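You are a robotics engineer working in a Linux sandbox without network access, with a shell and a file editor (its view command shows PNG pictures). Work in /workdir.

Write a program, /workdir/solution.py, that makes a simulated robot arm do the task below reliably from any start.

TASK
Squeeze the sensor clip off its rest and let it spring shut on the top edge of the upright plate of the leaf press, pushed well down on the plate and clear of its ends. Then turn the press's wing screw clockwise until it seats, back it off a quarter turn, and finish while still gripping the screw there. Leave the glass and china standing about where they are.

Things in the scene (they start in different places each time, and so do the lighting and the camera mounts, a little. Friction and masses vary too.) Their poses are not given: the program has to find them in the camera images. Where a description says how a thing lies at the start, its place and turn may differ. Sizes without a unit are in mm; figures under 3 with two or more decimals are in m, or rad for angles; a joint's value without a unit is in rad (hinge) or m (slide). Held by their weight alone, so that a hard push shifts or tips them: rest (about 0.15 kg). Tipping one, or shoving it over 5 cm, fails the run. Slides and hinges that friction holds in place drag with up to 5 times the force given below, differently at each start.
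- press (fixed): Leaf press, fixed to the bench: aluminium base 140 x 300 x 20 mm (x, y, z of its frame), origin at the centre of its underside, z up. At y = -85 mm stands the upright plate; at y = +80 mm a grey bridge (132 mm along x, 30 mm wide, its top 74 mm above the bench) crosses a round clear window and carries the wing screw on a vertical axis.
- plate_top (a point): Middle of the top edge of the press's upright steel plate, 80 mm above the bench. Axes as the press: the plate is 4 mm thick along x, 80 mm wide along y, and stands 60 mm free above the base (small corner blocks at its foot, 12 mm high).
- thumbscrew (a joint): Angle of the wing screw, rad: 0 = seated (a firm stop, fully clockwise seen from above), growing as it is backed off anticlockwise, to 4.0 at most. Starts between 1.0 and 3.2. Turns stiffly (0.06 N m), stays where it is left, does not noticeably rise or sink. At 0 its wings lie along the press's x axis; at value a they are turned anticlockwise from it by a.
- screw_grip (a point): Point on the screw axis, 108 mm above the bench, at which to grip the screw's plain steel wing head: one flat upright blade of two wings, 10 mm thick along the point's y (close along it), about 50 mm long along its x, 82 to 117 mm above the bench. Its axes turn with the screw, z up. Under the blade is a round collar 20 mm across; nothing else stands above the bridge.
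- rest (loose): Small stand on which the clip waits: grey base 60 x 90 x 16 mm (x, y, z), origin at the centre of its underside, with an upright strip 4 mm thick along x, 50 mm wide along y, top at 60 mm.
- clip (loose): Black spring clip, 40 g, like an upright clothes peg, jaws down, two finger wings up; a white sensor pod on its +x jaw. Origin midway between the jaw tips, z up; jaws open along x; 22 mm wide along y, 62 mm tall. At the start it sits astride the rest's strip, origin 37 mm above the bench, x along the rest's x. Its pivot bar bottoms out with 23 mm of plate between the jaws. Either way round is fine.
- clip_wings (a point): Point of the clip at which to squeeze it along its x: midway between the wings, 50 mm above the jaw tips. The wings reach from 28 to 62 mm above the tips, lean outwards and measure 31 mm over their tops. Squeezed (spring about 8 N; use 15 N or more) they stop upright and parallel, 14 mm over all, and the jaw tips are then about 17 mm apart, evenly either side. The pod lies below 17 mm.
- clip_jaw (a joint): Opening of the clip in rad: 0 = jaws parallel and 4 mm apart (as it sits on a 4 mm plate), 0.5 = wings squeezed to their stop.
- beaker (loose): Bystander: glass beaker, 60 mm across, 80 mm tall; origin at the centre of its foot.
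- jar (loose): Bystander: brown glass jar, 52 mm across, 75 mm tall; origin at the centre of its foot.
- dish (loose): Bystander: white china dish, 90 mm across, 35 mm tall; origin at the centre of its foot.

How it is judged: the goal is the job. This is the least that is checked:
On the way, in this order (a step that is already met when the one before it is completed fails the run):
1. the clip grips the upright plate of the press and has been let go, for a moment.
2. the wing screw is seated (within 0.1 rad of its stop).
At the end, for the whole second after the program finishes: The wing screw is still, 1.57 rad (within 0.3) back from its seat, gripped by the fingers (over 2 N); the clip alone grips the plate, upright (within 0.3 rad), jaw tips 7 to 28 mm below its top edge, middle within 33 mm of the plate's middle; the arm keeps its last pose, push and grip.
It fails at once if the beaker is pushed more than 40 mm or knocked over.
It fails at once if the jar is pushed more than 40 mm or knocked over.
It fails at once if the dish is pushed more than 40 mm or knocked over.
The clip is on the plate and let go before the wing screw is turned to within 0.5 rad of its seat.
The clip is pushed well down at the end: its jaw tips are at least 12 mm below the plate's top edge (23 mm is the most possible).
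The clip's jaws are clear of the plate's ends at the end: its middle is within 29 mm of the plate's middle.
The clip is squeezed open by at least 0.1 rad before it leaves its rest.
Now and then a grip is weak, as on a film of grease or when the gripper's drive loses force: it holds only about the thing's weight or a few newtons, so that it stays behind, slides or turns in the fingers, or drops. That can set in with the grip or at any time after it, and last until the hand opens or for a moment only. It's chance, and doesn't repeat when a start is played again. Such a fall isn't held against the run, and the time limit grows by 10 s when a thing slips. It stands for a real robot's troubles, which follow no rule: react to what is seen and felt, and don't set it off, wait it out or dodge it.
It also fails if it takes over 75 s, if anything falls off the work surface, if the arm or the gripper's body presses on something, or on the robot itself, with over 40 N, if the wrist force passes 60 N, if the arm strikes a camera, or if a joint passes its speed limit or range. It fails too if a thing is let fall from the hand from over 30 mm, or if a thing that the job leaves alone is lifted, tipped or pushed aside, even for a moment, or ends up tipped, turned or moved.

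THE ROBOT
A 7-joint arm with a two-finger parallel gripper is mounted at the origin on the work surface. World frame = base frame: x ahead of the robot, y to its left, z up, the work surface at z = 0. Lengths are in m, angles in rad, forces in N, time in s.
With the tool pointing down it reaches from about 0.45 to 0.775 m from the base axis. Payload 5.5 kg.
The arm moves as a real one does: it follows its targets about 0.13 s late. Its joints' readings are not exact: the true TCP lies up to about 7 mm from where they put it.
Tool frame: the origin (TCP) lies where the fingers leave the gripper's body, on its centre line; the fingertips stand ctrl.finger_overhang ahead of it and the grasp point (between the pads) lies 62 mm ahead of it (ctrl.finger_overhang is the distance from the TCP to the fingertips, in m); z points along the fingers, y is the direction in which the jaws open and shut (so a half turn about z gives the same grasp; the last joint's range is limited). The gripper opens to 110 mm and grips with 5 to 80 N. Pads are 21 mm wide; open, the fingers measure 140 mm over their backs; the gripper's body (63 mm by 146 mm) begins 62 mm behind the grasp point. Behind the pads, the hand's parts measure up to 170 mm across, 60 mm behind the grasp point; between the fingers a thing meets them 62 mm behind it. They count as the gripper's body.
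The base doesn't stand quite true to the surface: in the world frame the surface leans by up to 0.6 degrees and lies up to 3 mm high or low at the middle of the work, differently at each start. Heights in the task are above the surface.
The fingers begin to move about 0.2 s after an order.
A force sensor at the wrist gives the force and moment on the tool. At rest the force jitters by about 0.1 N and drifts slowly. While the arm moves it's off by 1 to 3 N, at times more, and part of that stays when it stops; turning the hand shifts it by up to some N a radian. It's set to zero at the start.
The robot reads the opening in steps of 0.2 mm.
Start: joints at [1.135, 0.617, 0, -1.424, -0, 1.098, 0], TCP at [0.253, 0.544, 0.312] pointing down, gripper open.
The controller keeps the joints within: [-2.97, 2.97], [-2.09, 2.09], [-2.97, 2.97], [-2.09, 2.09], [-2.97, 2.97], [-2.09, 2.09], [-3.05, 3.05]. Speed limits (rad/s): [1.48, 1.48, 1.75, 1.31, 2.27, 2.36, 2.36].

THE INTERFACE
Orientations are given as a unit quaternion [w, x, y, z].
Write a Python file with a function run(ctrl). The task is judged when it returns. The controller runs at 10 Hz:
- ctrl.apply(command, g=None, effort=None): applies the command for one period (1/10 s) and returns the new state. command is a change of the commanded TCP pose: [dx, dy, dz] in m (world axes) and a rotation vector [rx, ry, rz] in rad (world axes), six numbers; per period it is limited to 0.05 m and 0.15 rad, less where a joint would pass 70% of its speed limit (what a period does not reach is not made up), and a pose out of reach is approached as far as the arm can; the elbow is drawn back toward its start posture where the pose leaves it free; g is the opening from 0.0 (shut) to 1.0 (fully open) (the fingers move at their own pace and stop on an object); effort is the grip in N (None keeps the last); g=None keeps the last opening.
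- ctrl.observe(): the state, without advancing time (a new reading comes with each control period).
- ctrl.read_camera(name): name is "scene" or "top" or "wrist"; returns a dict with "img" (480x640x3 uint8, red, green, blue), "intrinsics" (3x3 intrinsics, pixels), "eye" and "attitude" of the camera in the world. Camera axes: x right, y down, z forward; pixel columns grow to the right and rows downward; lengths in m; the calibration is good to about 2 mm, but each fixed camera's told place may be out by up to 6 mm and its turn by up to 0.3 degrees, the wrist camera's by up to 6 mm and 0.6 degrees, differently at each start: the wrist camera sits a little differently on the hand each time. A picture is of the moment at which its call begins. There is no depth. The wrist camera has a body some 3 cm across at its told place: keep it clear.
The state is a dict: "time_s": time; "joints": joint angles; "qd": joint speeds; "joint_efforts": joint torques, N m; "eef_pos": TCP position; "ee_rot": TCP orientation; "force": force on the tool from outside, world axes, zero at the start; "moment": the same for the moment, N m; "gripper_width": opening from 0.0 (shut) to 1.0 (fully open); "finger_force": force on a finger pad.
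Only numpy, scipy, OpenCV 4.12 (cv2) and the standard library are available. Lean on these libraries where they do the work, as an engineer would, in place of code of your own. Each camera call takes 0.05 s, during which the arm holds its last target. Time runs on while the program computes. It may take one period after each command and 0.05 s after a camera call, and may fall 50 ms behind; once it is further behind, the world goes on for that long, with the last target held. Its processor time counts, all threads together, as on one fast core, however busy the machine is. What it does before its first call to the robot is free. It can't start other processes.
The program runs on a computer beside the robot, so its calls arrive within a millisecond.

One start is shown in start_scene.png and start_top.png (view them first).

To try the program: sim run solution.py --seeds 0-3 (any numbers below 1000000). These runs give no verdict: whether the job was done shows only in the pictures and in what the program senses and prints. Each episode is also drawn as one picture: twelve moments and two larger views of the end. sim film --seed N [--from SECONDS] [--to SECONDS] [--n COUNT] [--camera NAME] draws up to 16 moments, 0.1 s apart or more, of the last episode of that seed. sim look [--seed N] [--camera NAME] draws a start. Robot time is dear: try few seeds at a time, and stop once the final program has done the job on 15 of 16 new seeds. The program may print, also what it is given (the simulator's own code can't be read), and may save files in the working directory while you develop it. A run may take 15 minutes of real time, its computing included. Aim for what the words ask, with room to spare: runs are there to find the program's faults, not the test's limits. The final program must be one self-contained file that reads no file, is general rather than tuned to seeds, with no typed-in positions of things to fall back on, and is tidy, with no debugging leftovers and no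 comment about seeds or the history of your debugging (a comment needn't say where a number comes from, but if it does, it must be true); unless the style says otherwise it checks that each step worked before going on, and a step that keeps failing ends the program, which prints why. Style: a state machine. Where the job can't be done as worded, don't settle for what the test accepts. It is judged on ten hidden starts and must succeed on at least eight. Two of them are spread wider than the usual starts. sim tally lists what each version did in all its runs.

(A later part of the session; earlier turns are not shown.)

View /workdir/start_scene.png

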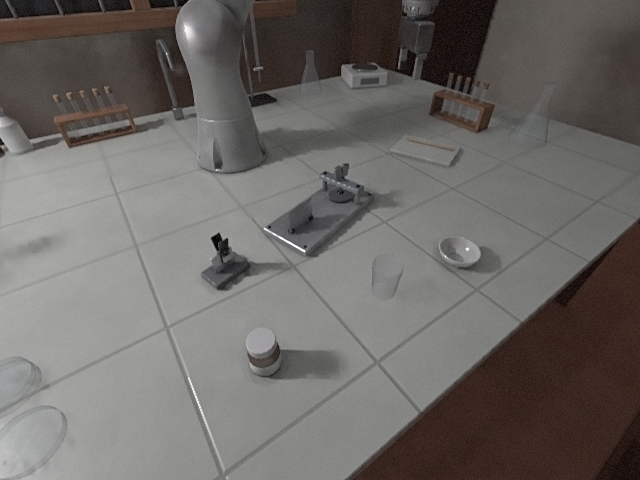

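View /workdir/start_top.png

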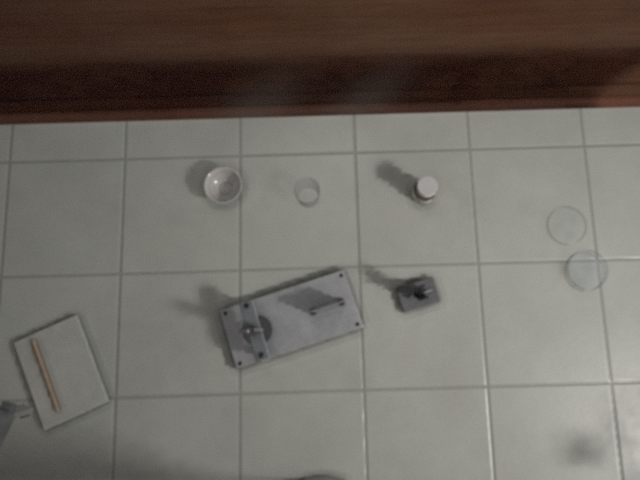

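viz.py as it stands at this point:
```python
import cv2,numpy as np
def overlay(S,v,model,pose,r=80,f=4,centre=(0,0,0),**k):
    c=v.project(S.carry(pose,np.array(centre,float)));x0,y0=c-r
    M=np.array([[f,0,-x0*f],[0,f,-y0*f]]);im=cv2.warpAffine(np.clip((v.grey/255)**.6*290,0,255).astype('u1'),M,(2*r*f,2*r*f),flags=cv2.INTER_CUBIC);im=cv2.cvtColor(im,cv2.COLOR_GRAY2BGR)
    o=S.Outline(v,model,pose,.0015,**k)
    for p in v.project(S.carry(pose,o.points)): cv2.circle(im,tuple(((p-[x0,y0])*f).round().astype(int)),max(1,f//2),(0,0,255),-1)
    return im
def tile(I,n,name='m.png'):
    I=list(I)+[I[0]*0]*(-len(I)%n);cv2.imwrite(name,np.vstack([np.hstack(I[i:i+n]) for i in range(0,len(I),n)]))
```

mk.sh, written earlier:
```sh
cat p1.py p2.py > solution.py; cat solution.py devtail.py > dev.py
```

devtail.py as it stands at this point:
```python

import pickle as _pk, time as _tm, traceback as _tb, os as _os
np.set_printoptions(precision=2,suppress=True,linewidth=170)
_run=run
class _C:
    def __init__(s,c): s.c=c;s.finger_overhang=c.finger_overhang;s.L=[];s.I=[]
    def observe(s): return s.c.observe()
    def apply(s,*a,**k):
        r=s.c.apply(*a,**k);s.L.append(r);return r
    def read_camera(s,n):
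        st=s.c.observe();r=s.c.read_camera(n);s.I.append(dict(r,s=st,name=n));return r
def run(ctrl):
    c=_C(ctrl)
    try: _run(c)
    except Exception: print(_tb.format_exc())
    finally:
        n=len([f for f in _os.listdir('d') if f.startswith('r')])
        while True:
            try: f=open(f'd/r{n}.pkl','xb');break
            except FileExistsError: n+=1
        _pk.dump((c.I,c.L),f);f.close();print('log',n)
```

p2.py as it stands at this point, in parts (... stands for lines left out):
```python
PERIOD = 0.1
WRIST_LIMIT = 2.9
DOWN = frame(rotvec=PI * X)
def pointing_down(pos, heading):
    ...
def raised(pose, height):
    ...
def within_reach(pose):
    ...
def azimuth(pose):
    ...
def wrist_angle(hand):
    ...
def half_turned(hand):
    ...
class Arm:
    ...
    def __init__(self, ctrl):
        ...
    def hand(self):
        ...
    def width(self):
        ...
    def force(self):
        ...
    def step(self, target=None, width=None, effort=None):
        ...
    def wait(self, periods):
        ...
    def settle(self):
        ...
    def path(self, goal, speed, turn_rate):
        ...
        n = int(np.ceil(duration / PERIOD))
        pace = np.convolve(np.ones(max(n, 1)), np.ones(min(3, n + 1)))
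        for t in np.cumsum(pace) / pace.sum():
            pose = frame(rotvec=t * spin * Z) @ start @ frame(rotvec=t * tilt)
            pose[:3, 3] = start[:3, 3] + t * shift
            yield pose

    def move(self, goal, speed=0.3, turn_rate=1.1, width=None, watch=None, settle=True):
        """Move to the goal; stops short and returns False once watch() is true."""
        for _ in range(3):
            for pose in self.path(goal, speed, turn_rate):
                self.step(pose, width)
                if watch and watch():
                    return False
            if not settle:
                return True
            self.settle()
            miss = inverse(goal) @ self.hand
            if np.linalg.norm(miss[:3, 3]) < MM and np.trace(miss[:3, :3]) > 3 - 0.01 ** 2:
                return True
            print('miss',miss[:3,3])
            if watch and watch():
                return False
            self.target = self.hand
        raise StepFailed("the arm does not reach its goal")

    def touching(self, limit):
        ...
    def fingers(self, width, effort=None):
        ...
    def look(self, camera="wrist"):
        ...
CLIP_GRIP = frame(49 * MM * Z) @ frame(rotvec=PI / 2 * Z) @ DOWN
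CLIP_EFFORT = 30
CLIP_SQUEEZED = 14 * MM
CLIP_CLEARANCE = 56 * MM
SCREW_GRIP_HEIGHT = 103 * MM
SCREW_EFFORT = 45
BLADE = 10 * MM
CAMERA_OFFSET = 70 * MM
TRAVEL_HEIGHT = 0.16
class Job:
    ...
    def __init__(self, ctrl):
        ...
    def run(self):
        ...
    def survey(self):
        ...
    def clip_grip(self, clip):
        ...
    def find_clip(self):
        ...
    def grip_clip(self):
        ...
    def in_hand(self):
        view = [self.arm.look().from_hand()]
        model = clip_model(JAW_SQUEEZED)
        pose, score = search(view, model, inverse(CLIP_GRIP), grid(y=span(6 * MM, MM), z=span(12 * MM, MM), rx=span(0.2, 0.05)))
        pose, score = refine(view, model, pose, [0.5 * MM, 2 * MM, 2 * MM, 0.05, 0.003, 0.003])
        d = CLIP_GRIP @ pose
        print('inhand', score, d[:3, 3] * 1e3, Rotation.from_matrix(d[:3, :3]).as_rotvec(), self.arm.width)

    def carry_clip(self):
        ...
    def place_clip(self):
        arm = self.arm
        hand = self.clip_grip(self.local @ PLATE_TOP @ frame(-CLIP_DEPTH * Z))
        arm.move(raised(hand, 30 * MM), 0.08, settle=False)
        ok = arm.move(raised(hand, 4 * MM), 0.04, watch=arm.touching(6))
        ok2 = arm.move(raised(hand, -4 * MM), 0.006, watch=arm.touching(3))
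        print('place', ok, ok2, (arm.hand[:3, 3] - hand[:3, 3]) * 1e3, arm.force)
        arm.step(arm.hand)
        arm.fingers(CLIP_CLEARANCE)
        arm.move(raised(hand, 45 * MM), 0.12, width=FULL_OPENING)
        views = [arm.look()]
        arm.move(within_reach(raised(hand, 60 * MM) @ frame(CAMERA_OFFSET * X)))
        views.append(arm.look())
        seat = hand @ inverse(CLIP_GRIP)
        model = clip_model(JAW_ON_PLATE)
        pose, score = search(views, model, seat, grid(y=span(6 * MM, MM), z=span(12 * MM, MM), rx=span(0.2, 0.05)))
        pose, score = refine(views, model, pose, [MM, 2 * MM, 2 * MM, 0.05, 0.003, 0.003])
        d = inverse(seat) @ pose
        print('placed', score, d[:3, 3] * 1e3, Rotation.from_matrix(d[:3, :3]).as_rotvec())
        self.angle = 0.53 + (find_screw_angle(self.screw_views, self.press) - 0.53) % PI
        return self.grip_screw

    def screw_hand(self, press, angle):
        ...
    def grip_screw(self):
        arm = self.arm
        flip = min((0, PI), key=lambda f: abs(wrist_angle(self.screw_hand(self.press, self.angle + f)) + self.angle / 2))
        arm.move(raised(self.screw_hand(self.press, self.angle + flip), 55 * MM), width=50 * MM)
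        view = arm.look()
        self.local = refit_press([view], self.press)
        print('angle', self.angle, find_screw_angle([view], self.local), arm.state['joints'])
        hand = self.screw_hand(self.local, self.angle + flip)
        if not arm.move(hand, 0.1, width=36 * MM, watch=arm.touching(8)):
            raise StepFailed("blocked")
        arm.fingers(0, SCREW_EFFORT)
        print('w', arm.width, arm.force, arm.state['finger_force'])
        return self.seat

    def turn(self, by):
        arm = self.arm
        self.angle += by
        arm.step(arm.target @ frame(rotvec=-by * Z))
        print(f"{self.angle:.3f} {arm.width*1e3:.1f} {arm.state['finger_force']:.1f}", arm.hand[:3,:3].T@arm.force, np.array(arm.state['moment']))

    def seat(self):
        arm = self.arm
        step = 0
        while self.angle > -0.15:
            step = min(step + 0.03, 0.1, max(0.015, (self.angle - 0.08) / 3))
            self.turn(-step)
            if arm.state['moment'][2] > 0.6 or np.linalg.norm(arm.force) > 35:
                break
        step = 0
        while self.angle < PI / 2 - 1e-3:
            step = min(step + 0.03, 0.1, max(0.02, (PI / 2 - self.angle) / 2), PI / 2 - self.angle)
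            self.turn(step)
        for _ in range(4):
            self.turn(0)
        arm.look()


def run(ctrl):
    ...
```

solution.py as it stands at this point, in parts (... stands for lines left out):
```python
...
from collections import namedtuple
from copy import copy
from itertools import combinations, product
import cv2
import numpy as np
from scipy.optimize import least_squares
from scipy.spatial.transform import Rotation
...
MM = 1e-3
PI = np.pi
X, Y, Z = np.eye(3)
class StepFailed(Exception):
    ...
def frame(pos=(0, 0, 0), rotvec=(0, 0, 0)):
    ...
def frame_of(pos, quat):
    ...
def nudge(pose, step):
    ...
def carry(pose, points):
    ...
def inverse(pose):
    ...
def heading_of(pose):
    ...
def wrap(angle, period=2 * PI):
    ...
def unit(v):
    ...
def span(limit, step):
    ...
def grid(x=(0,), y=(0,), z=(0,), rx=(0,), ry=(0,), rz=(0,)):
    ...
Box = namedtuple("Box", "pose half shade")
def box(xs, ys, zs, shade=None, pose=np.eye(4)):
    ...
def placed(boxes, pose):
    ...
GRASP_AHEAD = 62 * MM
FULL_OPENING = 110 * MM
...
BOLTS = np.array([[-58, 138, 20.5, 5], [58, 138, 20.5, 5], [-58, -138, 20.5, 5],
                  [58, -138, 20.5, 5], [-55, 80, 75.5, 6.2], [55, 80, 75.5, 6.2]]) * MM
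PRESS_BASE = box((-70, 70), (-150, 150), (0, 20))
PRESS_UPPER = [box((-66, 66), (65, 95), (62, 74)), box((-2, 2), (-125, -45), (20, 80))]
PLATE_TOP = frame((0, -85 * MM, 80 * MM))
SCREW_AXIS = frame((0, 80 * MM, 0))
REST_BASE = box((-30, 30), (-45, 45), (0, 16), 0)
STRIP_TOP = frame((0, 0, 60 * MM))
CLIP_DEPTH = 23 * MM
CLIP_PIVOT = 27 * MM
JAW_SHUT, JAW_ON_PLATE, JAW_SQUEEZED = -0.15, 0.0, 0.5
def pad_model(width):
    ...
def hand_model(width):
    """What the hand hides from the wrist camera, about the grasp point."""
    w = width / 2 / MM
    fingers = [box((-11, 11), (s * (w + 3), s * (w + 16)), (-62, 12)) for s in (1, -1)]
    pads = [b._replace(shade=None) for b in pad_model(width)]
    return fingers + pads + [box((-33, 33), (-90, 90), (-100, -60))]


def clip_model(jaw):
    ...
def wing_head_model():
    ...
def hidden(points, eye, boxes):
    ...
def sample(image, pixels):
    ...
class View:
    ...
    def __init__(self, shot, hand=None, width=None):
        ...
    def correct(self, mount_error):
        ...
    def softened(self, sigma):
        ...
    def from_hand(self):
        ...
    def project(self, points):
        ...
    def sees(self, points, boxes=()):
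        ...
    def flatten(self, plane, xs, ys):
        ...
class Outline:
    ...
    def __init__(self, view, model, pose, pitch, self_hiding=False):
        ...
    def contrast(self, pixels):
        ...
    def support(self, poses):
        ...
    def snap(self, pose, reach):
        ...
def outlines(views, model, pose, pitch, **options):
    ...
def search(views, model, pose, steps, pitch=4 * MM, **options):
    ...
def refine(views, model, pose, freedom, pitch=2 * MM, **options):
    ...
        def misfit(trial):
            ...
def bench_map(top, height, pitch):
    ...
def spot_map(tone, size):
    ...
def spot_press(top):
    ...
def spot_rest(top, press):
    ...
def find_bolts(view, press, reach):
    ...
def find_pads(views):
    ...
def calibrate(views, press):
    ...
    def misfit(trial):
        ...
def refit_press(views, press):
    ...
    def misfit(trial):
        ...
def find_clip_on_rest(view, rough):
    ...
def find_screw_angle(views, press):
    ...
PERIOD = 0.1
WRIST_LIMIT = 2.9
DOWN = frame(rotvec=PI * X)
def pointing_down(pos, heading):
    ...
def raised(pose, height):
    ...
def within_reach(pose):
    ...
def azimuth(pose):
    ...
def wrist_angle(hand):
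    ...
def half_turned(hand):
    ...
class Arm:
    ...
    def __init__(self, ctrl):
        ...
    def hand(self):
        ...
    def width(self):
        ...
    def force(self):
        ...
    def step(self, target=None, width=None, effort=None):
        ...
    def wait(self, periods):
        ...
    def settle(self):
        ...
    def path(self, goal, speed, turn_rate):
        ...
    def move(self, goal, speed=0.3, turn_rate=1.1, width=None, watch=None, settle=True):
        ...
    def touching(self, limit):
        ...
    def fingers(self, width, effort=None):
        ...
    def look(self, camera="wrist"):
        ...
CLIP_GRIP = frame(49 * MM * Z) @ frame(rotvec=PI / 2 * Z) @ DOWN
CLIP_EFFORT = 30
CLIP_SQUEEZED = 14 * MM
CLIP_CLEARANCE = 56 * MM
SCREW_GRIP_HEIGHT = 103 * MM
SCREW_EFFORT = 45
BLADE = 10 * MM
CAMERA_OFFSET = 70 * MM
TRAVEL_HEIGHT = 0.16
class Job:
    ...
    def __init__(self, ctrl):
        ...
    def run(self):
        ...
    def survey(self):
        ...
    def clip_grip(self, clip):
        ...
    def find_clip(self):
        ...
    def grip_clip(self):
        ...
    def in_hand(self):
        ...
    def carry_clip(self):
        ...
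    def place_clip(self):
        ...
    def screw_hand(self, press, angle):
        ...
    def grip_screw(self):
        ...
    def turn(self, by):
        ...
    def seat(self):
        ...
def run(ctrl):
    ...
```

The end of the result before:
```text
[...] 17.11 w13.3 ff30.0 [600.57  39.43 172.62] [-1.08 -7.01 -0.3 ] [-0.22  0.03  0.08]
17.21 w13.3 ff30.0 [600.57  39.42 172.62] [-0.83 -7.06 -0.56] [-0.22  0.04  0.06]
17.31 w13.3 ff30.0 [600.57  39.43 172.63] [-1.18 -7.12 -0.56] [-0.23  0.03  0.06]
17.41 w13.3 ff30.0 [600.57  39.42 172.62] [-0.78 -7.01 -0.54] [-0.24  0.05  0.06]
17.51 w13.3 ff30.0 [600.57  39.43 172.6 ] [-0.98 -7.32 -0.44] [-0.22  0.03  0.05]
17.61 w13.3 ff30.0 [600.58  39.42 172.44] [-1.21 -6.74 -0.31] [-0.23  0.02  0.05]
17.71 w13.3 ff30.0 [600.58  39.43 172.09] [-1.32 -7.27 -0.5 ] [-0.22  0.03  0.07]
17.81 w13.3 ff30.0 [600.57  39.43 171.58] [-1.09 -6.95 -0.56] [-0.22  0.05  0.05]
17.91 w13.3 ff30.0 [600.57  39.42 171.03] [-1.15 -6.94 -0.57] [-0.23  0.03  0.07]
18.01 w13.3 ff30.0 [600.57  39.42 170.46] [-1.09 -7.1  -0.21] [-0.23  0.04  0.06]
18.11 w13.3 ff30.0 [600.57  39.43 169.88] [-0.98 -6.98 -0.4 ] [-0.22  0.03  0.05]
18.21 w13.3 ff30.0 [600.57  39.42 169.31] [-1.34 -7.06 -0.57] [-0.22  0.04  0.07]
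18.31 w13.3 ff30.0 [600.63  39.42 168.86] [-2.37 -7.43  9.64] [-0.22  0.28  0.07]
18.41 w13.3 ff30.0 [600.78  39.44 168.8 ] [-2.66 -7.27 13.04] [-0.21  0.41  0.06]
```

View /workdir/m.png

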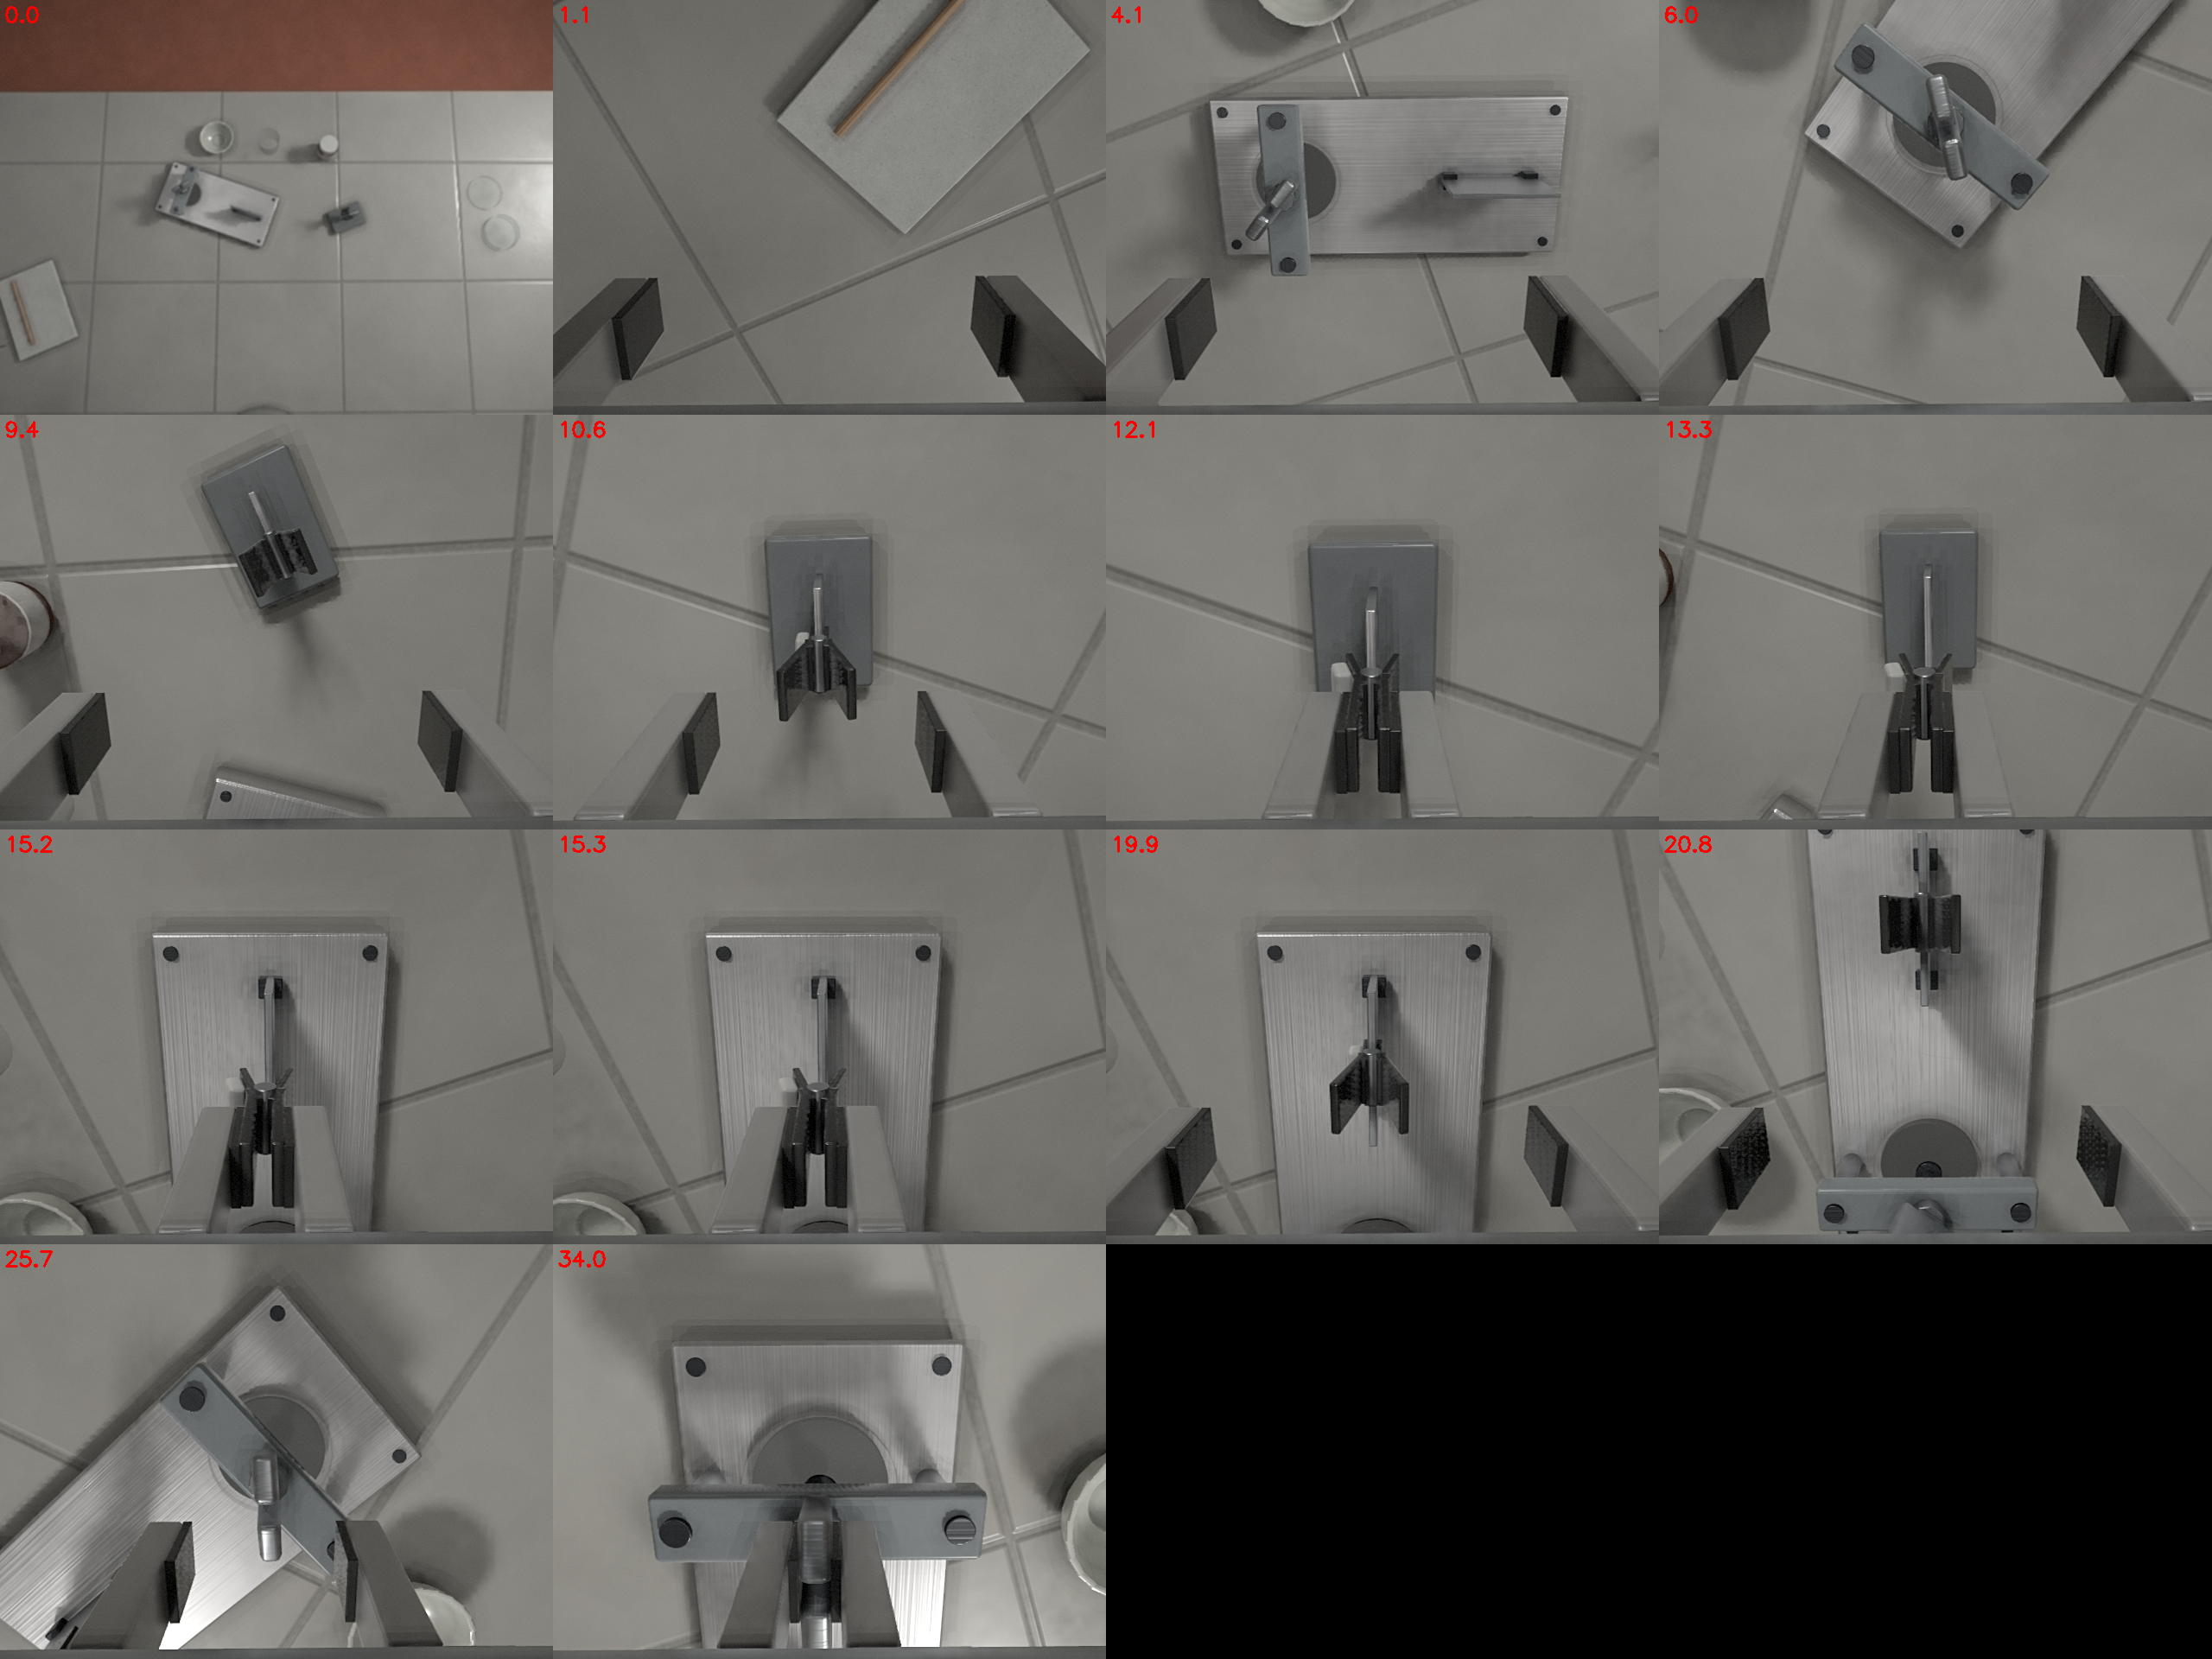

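```bash
cd /workdir; cat > ld.py <<'E'
import pickle,time
from solution import *
import solution as S
from viz import *
np.set_printoptions(precision=2,suppress=True,linewidth=150)
def load(n):
    I,L=pickle.load(open(f'd/r{n}.pkl','rb'))
    V=[View(d,frame_of(d['s']['eef_pos'],d['s']['ee_rot'])@frame(GRASP_AHEAD*Z),d['s']['gripper_width']*.11) if d['name']=='wrist' else View(d) for d in I]
    for v,d in zip(V,I): v.t=d['s']['time_s']
    h,p=calibrate(V[1:4],spot_press(V[0]))
    for v in V:
        if v.hand is not None: v.correct(h)
    return V,p,L
E
cat > t5.py <<'E'
from ld import *
V,p,L=load(0)
I=[overlay(S,V[i].from_hand(),clip_model(.5),inverse(CLIP_GRIP),r=100,f=3,centre=(0,0,.04)) for i in (6,7,8)]
seat=p@PLATE_TOP@frame(-CLIP_DEPTH*Z)
c,s=search(V[10:12],clip_model(0),seat,grid(span(.002,.001),span(.005,.001),span(.006,.001)))
c,s=refine(V[10:12],clip_model(0),c,[.002]*3+[.03,.03,.01]);print(s,(inverse(seat)@c)[:3,3]*1e3)
I+=[overlay(S,V[i],clip_model(0),c,r=60,f=5,centre=(0,0,.04)) for i in (10,11)]
I+=[overlay(S,V[11],[b._replace(shade=0) for b in PRESS_UPPER],p,r=100,f=3,centre=(0,-.085,.08))]
tile(I,3)
E
python3 t5.py
```

View /workdir/m.png

```text
press spot 0.8584551
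calib 10 [0.3 0.1 0.1 0.4 0.2 0.2 0.4 0.4 0.2 0.4] [ -3.4  -3.5   1.2   4.    8.5   4.7  -4.6 -10.5   0.6  -3.3   2.2   5.1]
0.7794167816158775 [-0.82 -0.17  3.71]
```

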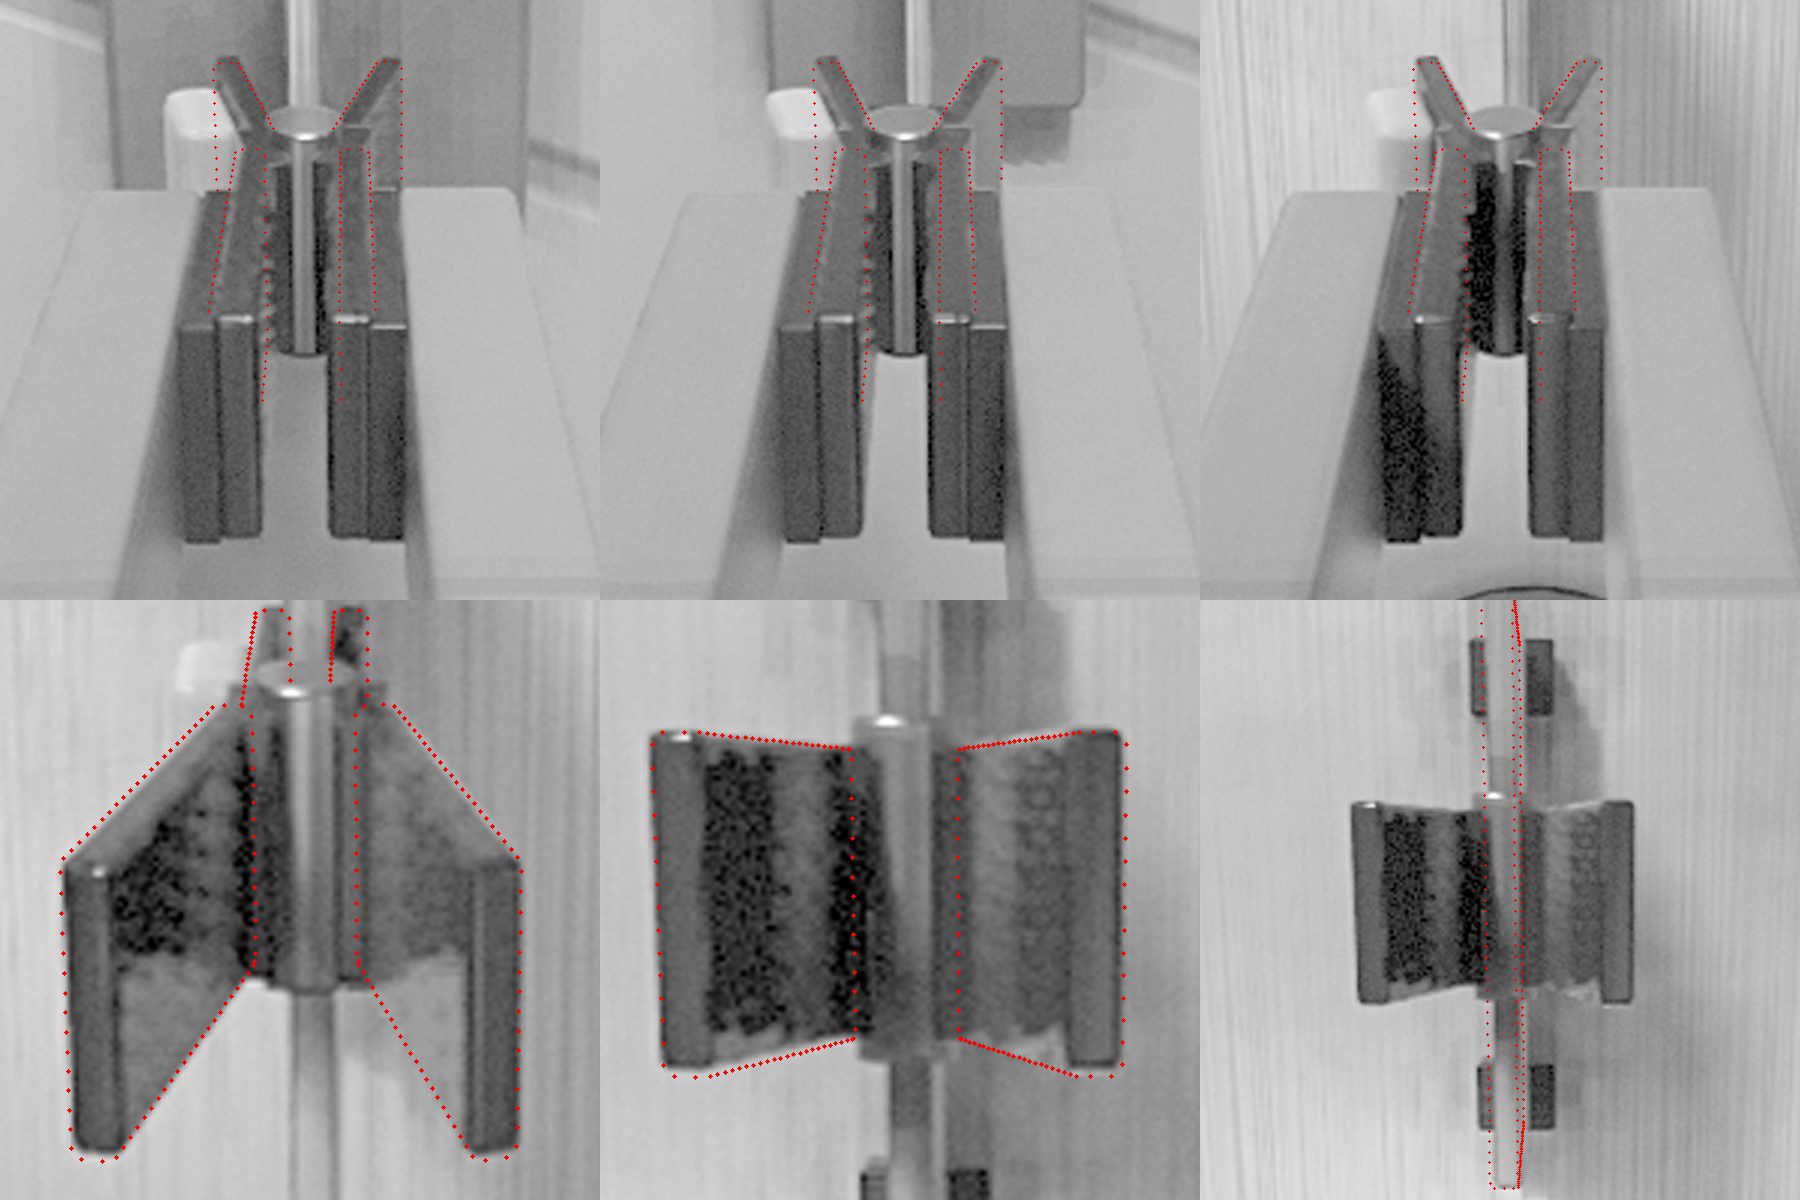

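```bash
cd /workdir; python3 - <<'E'
s=open('p1.py').read()
s=s.replace("[box((-33, 33), (-90, 90), (-100, -60))]","[box((-18, 18), (-90, 90), (-100, -62))]")
open('p1.py','w').write(s)
s=open('p2.py').read()
s=s.replace("turn_rate=1.1","turn_rate=1.3")
s=s.replace("grid(y=span(6 * MM, MM), z=span(12 * MM, MM), rx=span(0.2, 0.05)))\n        pose, score = refine(view,","grid(y=span(2 * MM, MM), z=span(20 * MM, MM), rx=span(0.2, 0.05)))\n        pose, score = refine(view,")
s=s.replace('''        arm.step(arm.hand)
        arm.fingers(CLIP_CLEARANCE)
''','''        arm.step(arm.hand)
        arm.fingers(27 * MM)
        z0=arm.hand[2,3]
        ok=arm.move(raised(arm.target, -4 * MM), 0.008, watch=arm.touching(3))
        print('push',ok,(arm.hand[2,3]-z0)*1e3,arm.force,arm.width,arm.state['finger_force'])
        arm.step(arm.hand)
        arm.fingers(CLIP_CLEARANCE)
''')
s=s.replace('''        arm.fingers(0, SCREW_EFFORT)
''','''        self.m0=np.array(arm.state['moment']);self.f0=arm.force;self.T=[]
        arm.fingers(0, SCREW_EFFORT)
''')
a=s.index("        arm.step(arm.target @ frame(rotvec=-by");b=s.index("    def seat(")
s=s[:a]+'''        m=np.array(arm.state['moment'])-self.m0
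        f=np.array([-m[1]/.15,m[0]/.15,(arm.force-self.f0)[2]])
        arm.step(frame(np.clip(f*[.02,.02,.005],-.4,.4)*MM)@arm.target @ frame(rotvec=-by * Z))
        self.T.append([self.angle,arm.width*1e3,arm.state['finger_force'],np.linalg.norm(f),arm.state['moment'][2]])

'''+s[b:]
s=s.replace('''            self.turn(0)
''','''            self.turn(0)
        T=np.array(self.T);print('turn min',T.min(0),'max',T.max(0),'med',np.median(T,0),T[-1])
''')
open('p2.py','w').write(s)
E
sh mk.sh; sim run dev.py --seeds 1-8 | grep -v 'drawn\| s  '
```

```text
seed 1: ran (33.63 s, 2.33 s of it while the program computed)
  peaks (forces smoothed over 0.04 s; joint_speed as a share of its limit): {'wrist_N': 16.81, 'joint_speed': 0.66}
  printed:
    press spot 0.7857361
    calib 10 [0.5 0.6 0.2 0.2 1.  0.6 0.4 0.2 1.  0.5] [  2.8  -2.6   0.6   2.9   6.    2.2  -3.  -14.2  -1.9  -1.   15.4  -0.1]
    rest [np.float64(0.83), np.float64(0.61), np.float64(0.41), np.float64(0.57)]
    clip 0.5432935403352922 [ 0.21 -0.16  5.01] [ 0.41 -0.19  0.04] 3.1027674756365387 [-1.79 10.84 42.01]
    w 0.013298552036199094 [-4.6   2.79 13.43] 30.017605125904083
    inhand 0.4375949958985207 [ 0.17 -1.98 12.28] [ 0.13  0.   -0.  ] 0.013298552036199094
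    inhand 0.3973295711949986 [ 0.25 -1.17 10.03] [ 0.11  0.   -0.  ] 0.013298552036199094
    inhand 0.45342359037038804 [-0.36 -2.64  9.77] [ 0.09  0.01 -0.01] 0.013298552036199094
    refit 2 [-0.6  2.1 -0.1  0.   0.  -0.6]
    place True False [ 0.   -0.    2.41] [-4.57  2.18  6.89]
    push False -2.4204983740538366 [-3.72  2.22  6.04] 0.027143619909502262 3.2565933815203607
    placed 0.5928242647067182 [-0.32  0.25  3.77] [0.01 0.   0.  ]
    screw [0.26 0.28 0.3  0.3  0.28 0.29 0.32 0.39 0.52 0.4  0.4  0.3 ]
    refit 3 [ 0.6  2.   0.1 -0.  -0.   0.3]
    screw [0.26 0.23 0.22 0.22 0.2  0.21 0.25 0.43 0.53 0.33 0.3  0.25]
    angle 2.034395102393195 2.0643951023931955 [ 0.02  0.55  0.52 -1.93 -0.38  0.77 -1.58]
    w 0.009837285067873304 [-5.8  -2.09  8.39] 44.99927535653114
    turn min [-0.05  9.84 45.    0.17 -0.22] max [ 2.   10.2  45.01 13.08  1.05] med [ 0.74  9.84 45.    2.71  0.19] [ 1.57  9.84 45.    1.42 -0.16]
    log 2
seed 2: ran (39.83 s, 2.83 s of it while the program computed)
  peaks (forces smoothed over 0.04 s; joint_speed as a share of its limit): {'wrist_N': 15.89, 'joint_speed': 0.62}
  printed:
    press spot 0.818052
    calib 10 [0.2 0.5 0.  0.2 0.2 0.2 0.2 0.4 0.1 0.3] [-1.4 -4.3 -1.5  1.4 -0.5 -5.7 -7.2 -8.7 -2.8 -2.2  5.1 -5.1]
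    rest [np.float64(0.59), np.float64(0.7), np.float64(0.74), np.float64(0.59)]
    clip 0.5804315309348467 [ 0.56 -0.72 -5.78] [ 0.43 -0.36  0.03] 2.1058224441217117 [-2.5  -2.77 31.22]
    w 0.013298552036199094 [-0.89  1.11  8.82] 30.014173686504364
    inhand 0.5610970378230127 [ -0.02   4.23 -12.06] [-0.09  0.02 -0.  ] 0.013298552036199094
    inhand 0.39632788015407383 [-0.4  -0.21  7.22] [0.14 0.02 0.  ] 0.013298552036199094
    inhand 0.48256456822257626 [ -0.18   2.73 -11.08] [-0.18  0.02  0.02] 0.013298552036199094
    refit 2 [-1.3  1.4 -0.2  0.   0.  -0.1]
    place True False [ 0.07 -0.01  0.83] [-3.29  0.65 11.45]
    push False -2.384047624108571 [-1.89  0.13  5.45] 0.027143619909502262 3.2832122026593424
    placed 0.6941124251712872 [0.51 0.29 2.43] [ 0.01  0.   -0.  ]
    screw [0.57 0.41 0.35 0.34 0.32 0.31 0.29 0.37 0.4  0.41 0.49 0.56]
    refit 3 [-0.5  1.7  0.   0.   0.   0.4]
    screw [0.38 0.33 0.38 0.34 0.29 0.27 0.24 0.27 0.34 0.41 0.47 0.58]
    angle 3.021592653589793 2.9697932657906434 [-0.03  0.87  0.42 -1.32 -0.37  1.04 -2.29]
    w 0.009837285067873304 [-2.99 -8.52  3.85] 44.99948725104332
    turn min [-0.04  9.84 44.99  0.2  -0.22] max [ 2.99 10.02 45.01 12.4   1.17] med [ 1.04  9.84 45.    2.31  0.2 ] [ 1.57  9.84 45.    1.36 -0.19]
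    log 4
seed 3: ran (31.12 s, 1.82 s of it while the program computed)
  peaks (forces smoothed over 0.04 s; joint_speed as a share of its limit): {'wrist_N': 29.01, 'joint_speed': 0.67}
  printed:
    press spot 0.8689639
    calib 10 [0.1 0.3 0.2 0.3 0.2 0.4 0.5 0.7 0.2 0.6] [-1.9 -0.4  2.9  2.9  9.   0.1 -4.4 -0.7 -6.5 -7.4 -0.4 -2.7]
    rest [np.float64(0.54), np.float64(0.88), np.float64(0.87), np.float64(0.45)]
    clip 0.6174378588341752 [ 0.36 -0.12  0.56] [ 0.35 -0.24  0.03] 2.5527959127622584 [-2.64  6.88 37.56]
    w 0.013298552036199094 [-2.7  -0.13 14.18] 30.02233386039734
    inhand 0.4728467668542522 [  0.08   3.2  -11.4 ] [-0.09  0.01  0.  ] 0.013298552036199094
    inhand 0.5190611191412658 [  0.09   4.09 -14.23] [-0.11  0.02  0.01] 0.013298552036199094
    inhand 0.4777791529994353 [-0.07  2.57 -8.05] [-0.05  0.01 -0.  ] 0.013298552036199094
    refit 2 [-1.1  2.2 -0.3  0.   0.  -0. ]
    place True False [ 0.06 -0.02  1.96] [-4.08 -1.23 19.59]
    push False -1.8374624480227142 [-0.37 -1.87  4.08] 0.027143619909502262 3.485710193635896
    placed 0.7343272160728516 [-0.03  0.06  2.79] [0.01 0.   0.  ]
    screw [0.26 0.27 0.34 0.31 0.34 0.41 0.51 0.49 0.36 0.33 0.4  0.3 ]
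    refit 4 [ 0.5  1.4  0.3 -0.  -0.  -0.8]
    screw [0.3  0.24 0.26 0.27 0.31 0.49 0.69 0.61 0.42 0.32 0.28 0.28]
    angle 1.6607963267948966 1.6307963267948966 [-0.11  0.52  0.49 -1.98 -0.37  0.72 -1.11]
    w 0.009837285067873304 [-6.31 -0.12  6.8 ] 44.99994903802872
    turn min [-0.03  9.84 44.99  0.36 -0.29] max [ 1.63 10.02 45.01  9.56  1.02] med [ 0.68  9.84 45.    4.23  0.25] [ 1.57  9.84 45.    1.51 -0.25]
    log 1
seed 4: ran (37.07 s, 1.87 s of it while the program computed)
  peaks (forces smoothed over 0.04 s; joint_speed as a share of its limit): {'wrist_N': 10.61, 'joint_speed': 0.61}
  printed:
    press spot 0.86306024
    calib 10 [0.2 0.2 0.2 0.2 0.2 0.2 0.3 0.4 0.1 0.4] [ -0.7   2.6  -3.8   5.3   2.7   5.5   4.1  -4.3  -0.2 -12.6   6.2   1.6]
    rest [np.float64(0.87), np.float64(0.77), np.float64(0.65), np.float64(0.55)]
    clip 0.5322136152480302 [-2.64 -0.28  2.71] [ 0.49 -0.35  0.04] -0.5492901023077277 [ 1.36  4.72 39.71]
    w 0.013298552036199094 [2.9  2.11 8.66] 30.012310445308685
    inhand 0.47647274017491764 [  0.41   2.92 -14.99] [-0.14  0.01  0.01] 0.013298552036199094
    inhand 0.4781849372100009 [  0.11   3.51 -14.65] [-0.12  0.02  0.02] 0.013298552036199094
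    inhand 0.4542891964473925 [  0.17   2.64 -11.54] [-0.1   0.02  0.  ] 0.013298552036199094
    refit 2 [-1.7  0.9 -0.2  0.  -0.   0.1]
    place True False [ 0.01 -0.01  0.72] [1.73 1.81 6.35]
    push False -2.443702965573183 [2.63 1.48 4.93] 0.027143619909502262 3.233131981724
    placed 0.6340726674518493 [ 0.15 -0.64  2.13] [0.   0.01 0.  ]
    screw [0.34 0.3  0.31 0.3  0.28 0.26 0.35 0.41 0.42 0.54 0.53 0.41]
    refit 3 [-0.7  1.7  0.2  0.  -0.   0.6]
    screw [0.27 0.28 0.32 0.32 0.28 0.25 0.23 0.29 0.37 0.6  0.42 0.35]
    angle 2.476194490192345 2.476194490192345 [ 0.13  0.88  0.39 -1.27 -0.35  1.06 -1.62]
    w 0.009837285067873304 [-5.04 -4.7   5.52] 44.99949485063553
    turn min [-0.03  9.84 45.    0.48 -0.27] max [ 2.45  9.84 45.01 10.47  1.15] med [ 0.9   9.84 45.    5.86  0.26] [ 1.57  9.84 45.    1.44 -0.23]
    log 3
seed 5: ran (38.08 s, 2.77 s of it while the program computed)
  peaks (forces smoothed over 0.04 s; joint_speed as a share of its limit): {'wrist_N': 14.84, 'joint_speed': 0.62}
  printed:
    press spot 0.8800399
    calib 10 [0.4 0.3 0.2 0.1 0.3 0.3 0.2 0.5 0.2 0.2] [-2.3  4.3 -0.9 -0.1  2.1 -4.  -1.8 -5.6 -3.1  0.9  9.9  0.6]
    rest [np.float64(0.98), np.float64(0.99), np.float64(0.43), np.float64(0.59)]
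    clip 0.6527890034038075 [-2.83 -0.76  1.72] [ 0.57 -0.19  0.03] 2.412809500136479 [ -0.83 -10.76  38.72]
    w 0.013298552036199094 [ 0.42 -2.74  9.7 ] 30.01336008310318
    inhand 0.48325902617817834 [-0.23  1.37 -7.38] [-0.07  0.02  0.  ] 0.013298552036199094
    inhand 0.4794984550014164 [ -0.41   2.27 -11.05] [-0.1   0.02  0.01] 0.013298552036199094
    inhand 0.41372037829272185 [-0.1   1.09  2.59] [0.12 0.01 0.  ] 0.013298552036199094
    refit 2 [-0.6  1.4 -0.2  0.  -0.   0.1]
    place True False [ 0.09 -0.01  0.85] [ 0.48 -2.53  9.98]
    push False -2.366587592781272 [ 1.43 -3.43  5.59] 0.027143619909502262 3.3151544669817667
    placed 0.6319668434888269 [ 0.07 -0.24  2.75] [ 0. -0.  0.]
    screw [0.58 0.44 0.37 0.35 0.32 0.33 0.31 0.42 0.39 0.4  0.49 0.6 ]
    refit 3 [-0.1  1.8 -0.2 -0.   0.   0.8]
    screw [0.36 0.39 0.45 0.38 0.33 0.3  0.26 0.27 0.32 0.36 0.49 0.56]
    angle 2.9097932657906433 2.8497932657906433 [-0.08  0.87  0.42 -1.32 -0.36  1.04 -2.36]
    w 0.009837285067873304 [ -8.1  -12.26   7.18] 44.99981850385666
    turn min [-0.04  9.84 45.    0.26 -0.24] max [ 2.88 10.02 45.01 17.05  0.99] med [ 0.99  9.84 45.    2.57  0.24] [ 1.57  9.84 45.    1.38 -0.22]
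    log 5
seed 6: ran (34.68 s, 2.38 s of it while the program computed)
  peaks (forces smoothed over 0.04 s; joint_speed as a share of its limit): {'wrist_N': 14.66, 'joint_speed': 0.63}
  printed:
    press spot 0.7991557
    calib 10 [0.3 0.1 0.2 0.3 0.3 0.3 0.3 0.5 0.2 0.3] [ -2.8  -1.3   4.5   4.    5.1   3.1  -0.3  -4.2   0.6  -7.1   6.3 -13.6]
    rest [np.float64(0.85), np.float64(0.62), np.float64(0.62), np.float64(0.68)]
    clip 0.603842752020484 [ 0.04 -0.74 -1.57] [ 0.55 -0.26  0.04] 2.7359367775805405 [-3.96  8.26 35.43]
    w 0.013298552036199094 [-2.14 -3.58 10.52] 30.013263523578644
    inhand 0.3878722861889234 [-0.01 -2.65 -9.11] [0.14 0.   0.  ] 0.013298552036199094
    inhand 0.5547482802276389 [  0.06   3.94 -12.04] [-0.09  0.01 -0.  ] 0.013298552036199094
    inhand 0.5830378233872526 [-0.17  2.98 -9.7 ] [-0.07  0.02 -0.  ] 0.013298552036199094
    refit 2 [-1.2  1.5 -0.2  0.   0.  -0.2]
    place True False [ 0.09 -0.    1.33] [-1.56 -4.33  8.38]
    push False -2.455480169130192 [-1.13 -4.64  5.64] 0.027143619909502262 3.240631518000896
    placed 0.46996869964545374 [ 0.23 -0.45 -8.72] [ 0.   -0.01  0.  ]
    screw [0.26 0.28 0.31 0.3  0.36 0.53 0.5  0.42 0.34 0.33 0.34 0.29]
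    refit 4 [ 0.2  1.2 -0.1 -0.   0.   2.3]
    screw [0.25 0.23 0.23 0.39 0.43 0.52 0.55 0.4  0.32 0.26 0.27 0.24]
    angle 1.3689969389957468 1.4507963267948965 [ 0.1   0.69  0.37 -1.64 -0.31  0.89 -0.68]
    w 0.009837285067873304 [ 5.91 -2.45 -2.6 ] 44.99929502606392
    turn min [-0.04  9.84 44.99  0.23 -0.33] max [ 1.57 10.2  45.02  7.8   0.84] med [ 0.59  9.84 45.    4.02  0.16] [ 1.57  9.84 45.    1.07 -0.21]
    log 6
seed 7: ran (39.53 s, 5.83 s of it while the program computed)
  peaks (forces smoothed over 0.04 s; joint_speed as a share of its limit): {'wrist_N': 18.48, 'joint_speed': 0.62}
  printed:
    press spot 0.8749466
    calib 10 [0.3 0.2 0.1 0.4 0.1 0.2 0.4 0.4 0.2 0.3] [ 1.4 -0.1  1.5  6.9 -0.2  4.3 -1.8 -4.3 -1.  -0.2  1.1 -5.6]
    rest [np.float64(0.99), np.float64(0.55), np.float64(0.92), np.float64(0.79)]
    clip 0.6268314712155294 [1.46 0.19 0.36] [ 0.52 -0.26  0.04] 0.23031984847005094 [ 1.46 -3.81 37.36]
    w 0.013298552036199094 [-1.9  -1.92  8.11] 30.013402104377747
    inhand 0.5708218980813525 [-0.14  3.22 -9.28] [-0.06  0.03 -0.  ] 0.013298552036199094
    inhand 0.4459113276112484 [ 0.13  3.12 -9.86] [-0.07  0.    0.02] 0.013298552036199094
    inhand 0.5024592212581804 [  0.53   4.24 -15.  ] [-0.12  0.02  0.01] 0.013298552036199094
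    refit 2 [-1.1  1.4 -0.3  0.   0.  -0.2]
    place True False [ 0.09 -0.02  1.45] [-4.35 -1.27 13.77]
    push False -2.416720683018597 [-2.16 -1.74  4.27] 0.027143619909502262 3.10318615520373
    placed 0.6232188929347555 [0.12 0.4  2.15] [ 0.01  0.01 -0.  ]
    screw [0.3  0.31 0.33 0.31 0.3  0.32 0.34 0.42 0.56 0.56 0.4  0.35]
    refit 3 [ 0.1  1.6  0.3  0.  -0.   0.6]
    screw [0.29 0.29 0.29 0.35 0.33 0.29 0.27 0.34 0.41 0.61 0.41 0.41]
    angle 2.296194490192345 2.3261944901923446 [-0.12  0.78  0.41 -1.48 -0.35  0.96 -1.71]
    w 0.009837285067873304 [-8.49 -1.69  5.88] 44.99945864081383
    turn min [-0.04  9.84 45.    0.33 -0.24] max [ 2.27 10.02 45.02 11.15  0.94] med [ 0.83  9.84 45.    5.35  0.22] [ 1.57  9.84 45.    1.36 -0.21]
    log 7
seed 8: ran (35.81 s, 1.61 s of it while the program computed)
  peaks (forces smoothed over 0.04 s; joint_speed as a share of its limit): {'wrist_N': 10.78, 'joint_speed': 0.63}
  printed:
    press spot 0.88568705
    calib 10 [0.3 0.2 0.1 0.2 0.5 0.  0.4 0.3 0.1 0.3] [ 1.6 -2.2  1.3  0.6 -0.8 -6.6 -5.4 -1.4 -3.2 -6.7 12.1 -4.9]
    rest [np.float64(0.65), np.float64(0.55), np.float64(0.56), np.float64(0.68)]
    clip 0.4562789522335321 [-0.41 -0.23 -2.22] [ 0.52 -0.26  0.03] -0.34938866505929617 [ 2.59 -9.23 34.78]
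    w 0.013298552036199094 [3.91 4.59 6.37] 30.004285275936127
    inhand 0.5296478672641731 [ 0.62  4.54 -9.26] [-0.11  0.01  0.  ] 0.013298552036199094
    inhand 0.5645988221767488 [ 0.57  4.66 -9.44] [-0.11  0.01  0.01] 0.013298552036199094
    inhand 0.5820951685093062 [-0.01  2.41 -3.52] [-0.06  0.02  0.01] 0.013298552036199094
    refit 2 [-0.   1.8 -0.1  0.   0.  -0.3]
    place True False [ 0.08 -0.01 -3.55] [0.12 5.11 8.93]
    push False -2.4757002363168383 [1.83 4.49 4.02] 0.027143619909502262 3.1832749644308933
    placed 0.6766389536593107 [-0.36 -0.36  1.86] [0.01 0.01 0.  ]
    screw [0.34 0.32 0.33 0.36 0.36 0.39 0.5  0.55 0.44 0.37 0.38 0.34]
    refit 3 [ 0.7  0.8  0.3 -0.  -0.  -0.5]
    screw [0.3  0.25 0.23 0.26 0.3  0.37 0.52 0.61 0.32 0.34 0.26 0.27]
    angle 1.862595714594046 1.8025957145940459 [-0.1   0.67  0.41 -1.69 -0.34  0.87 -1.6 ]
    w 0.009837285067873304 [-1.75 -3.72  4.04] 44.99944880604744
    turn min [-0.03  9.84 44.99  0.05 -0.29] max [ 1.83 10.02 45.01  7.15  1.1 ] med [ 0.75  9.84 45.    2.69  0.23] [ 1.57  9.84 45.    1.44 -0.28]
    log 8
8 run
```

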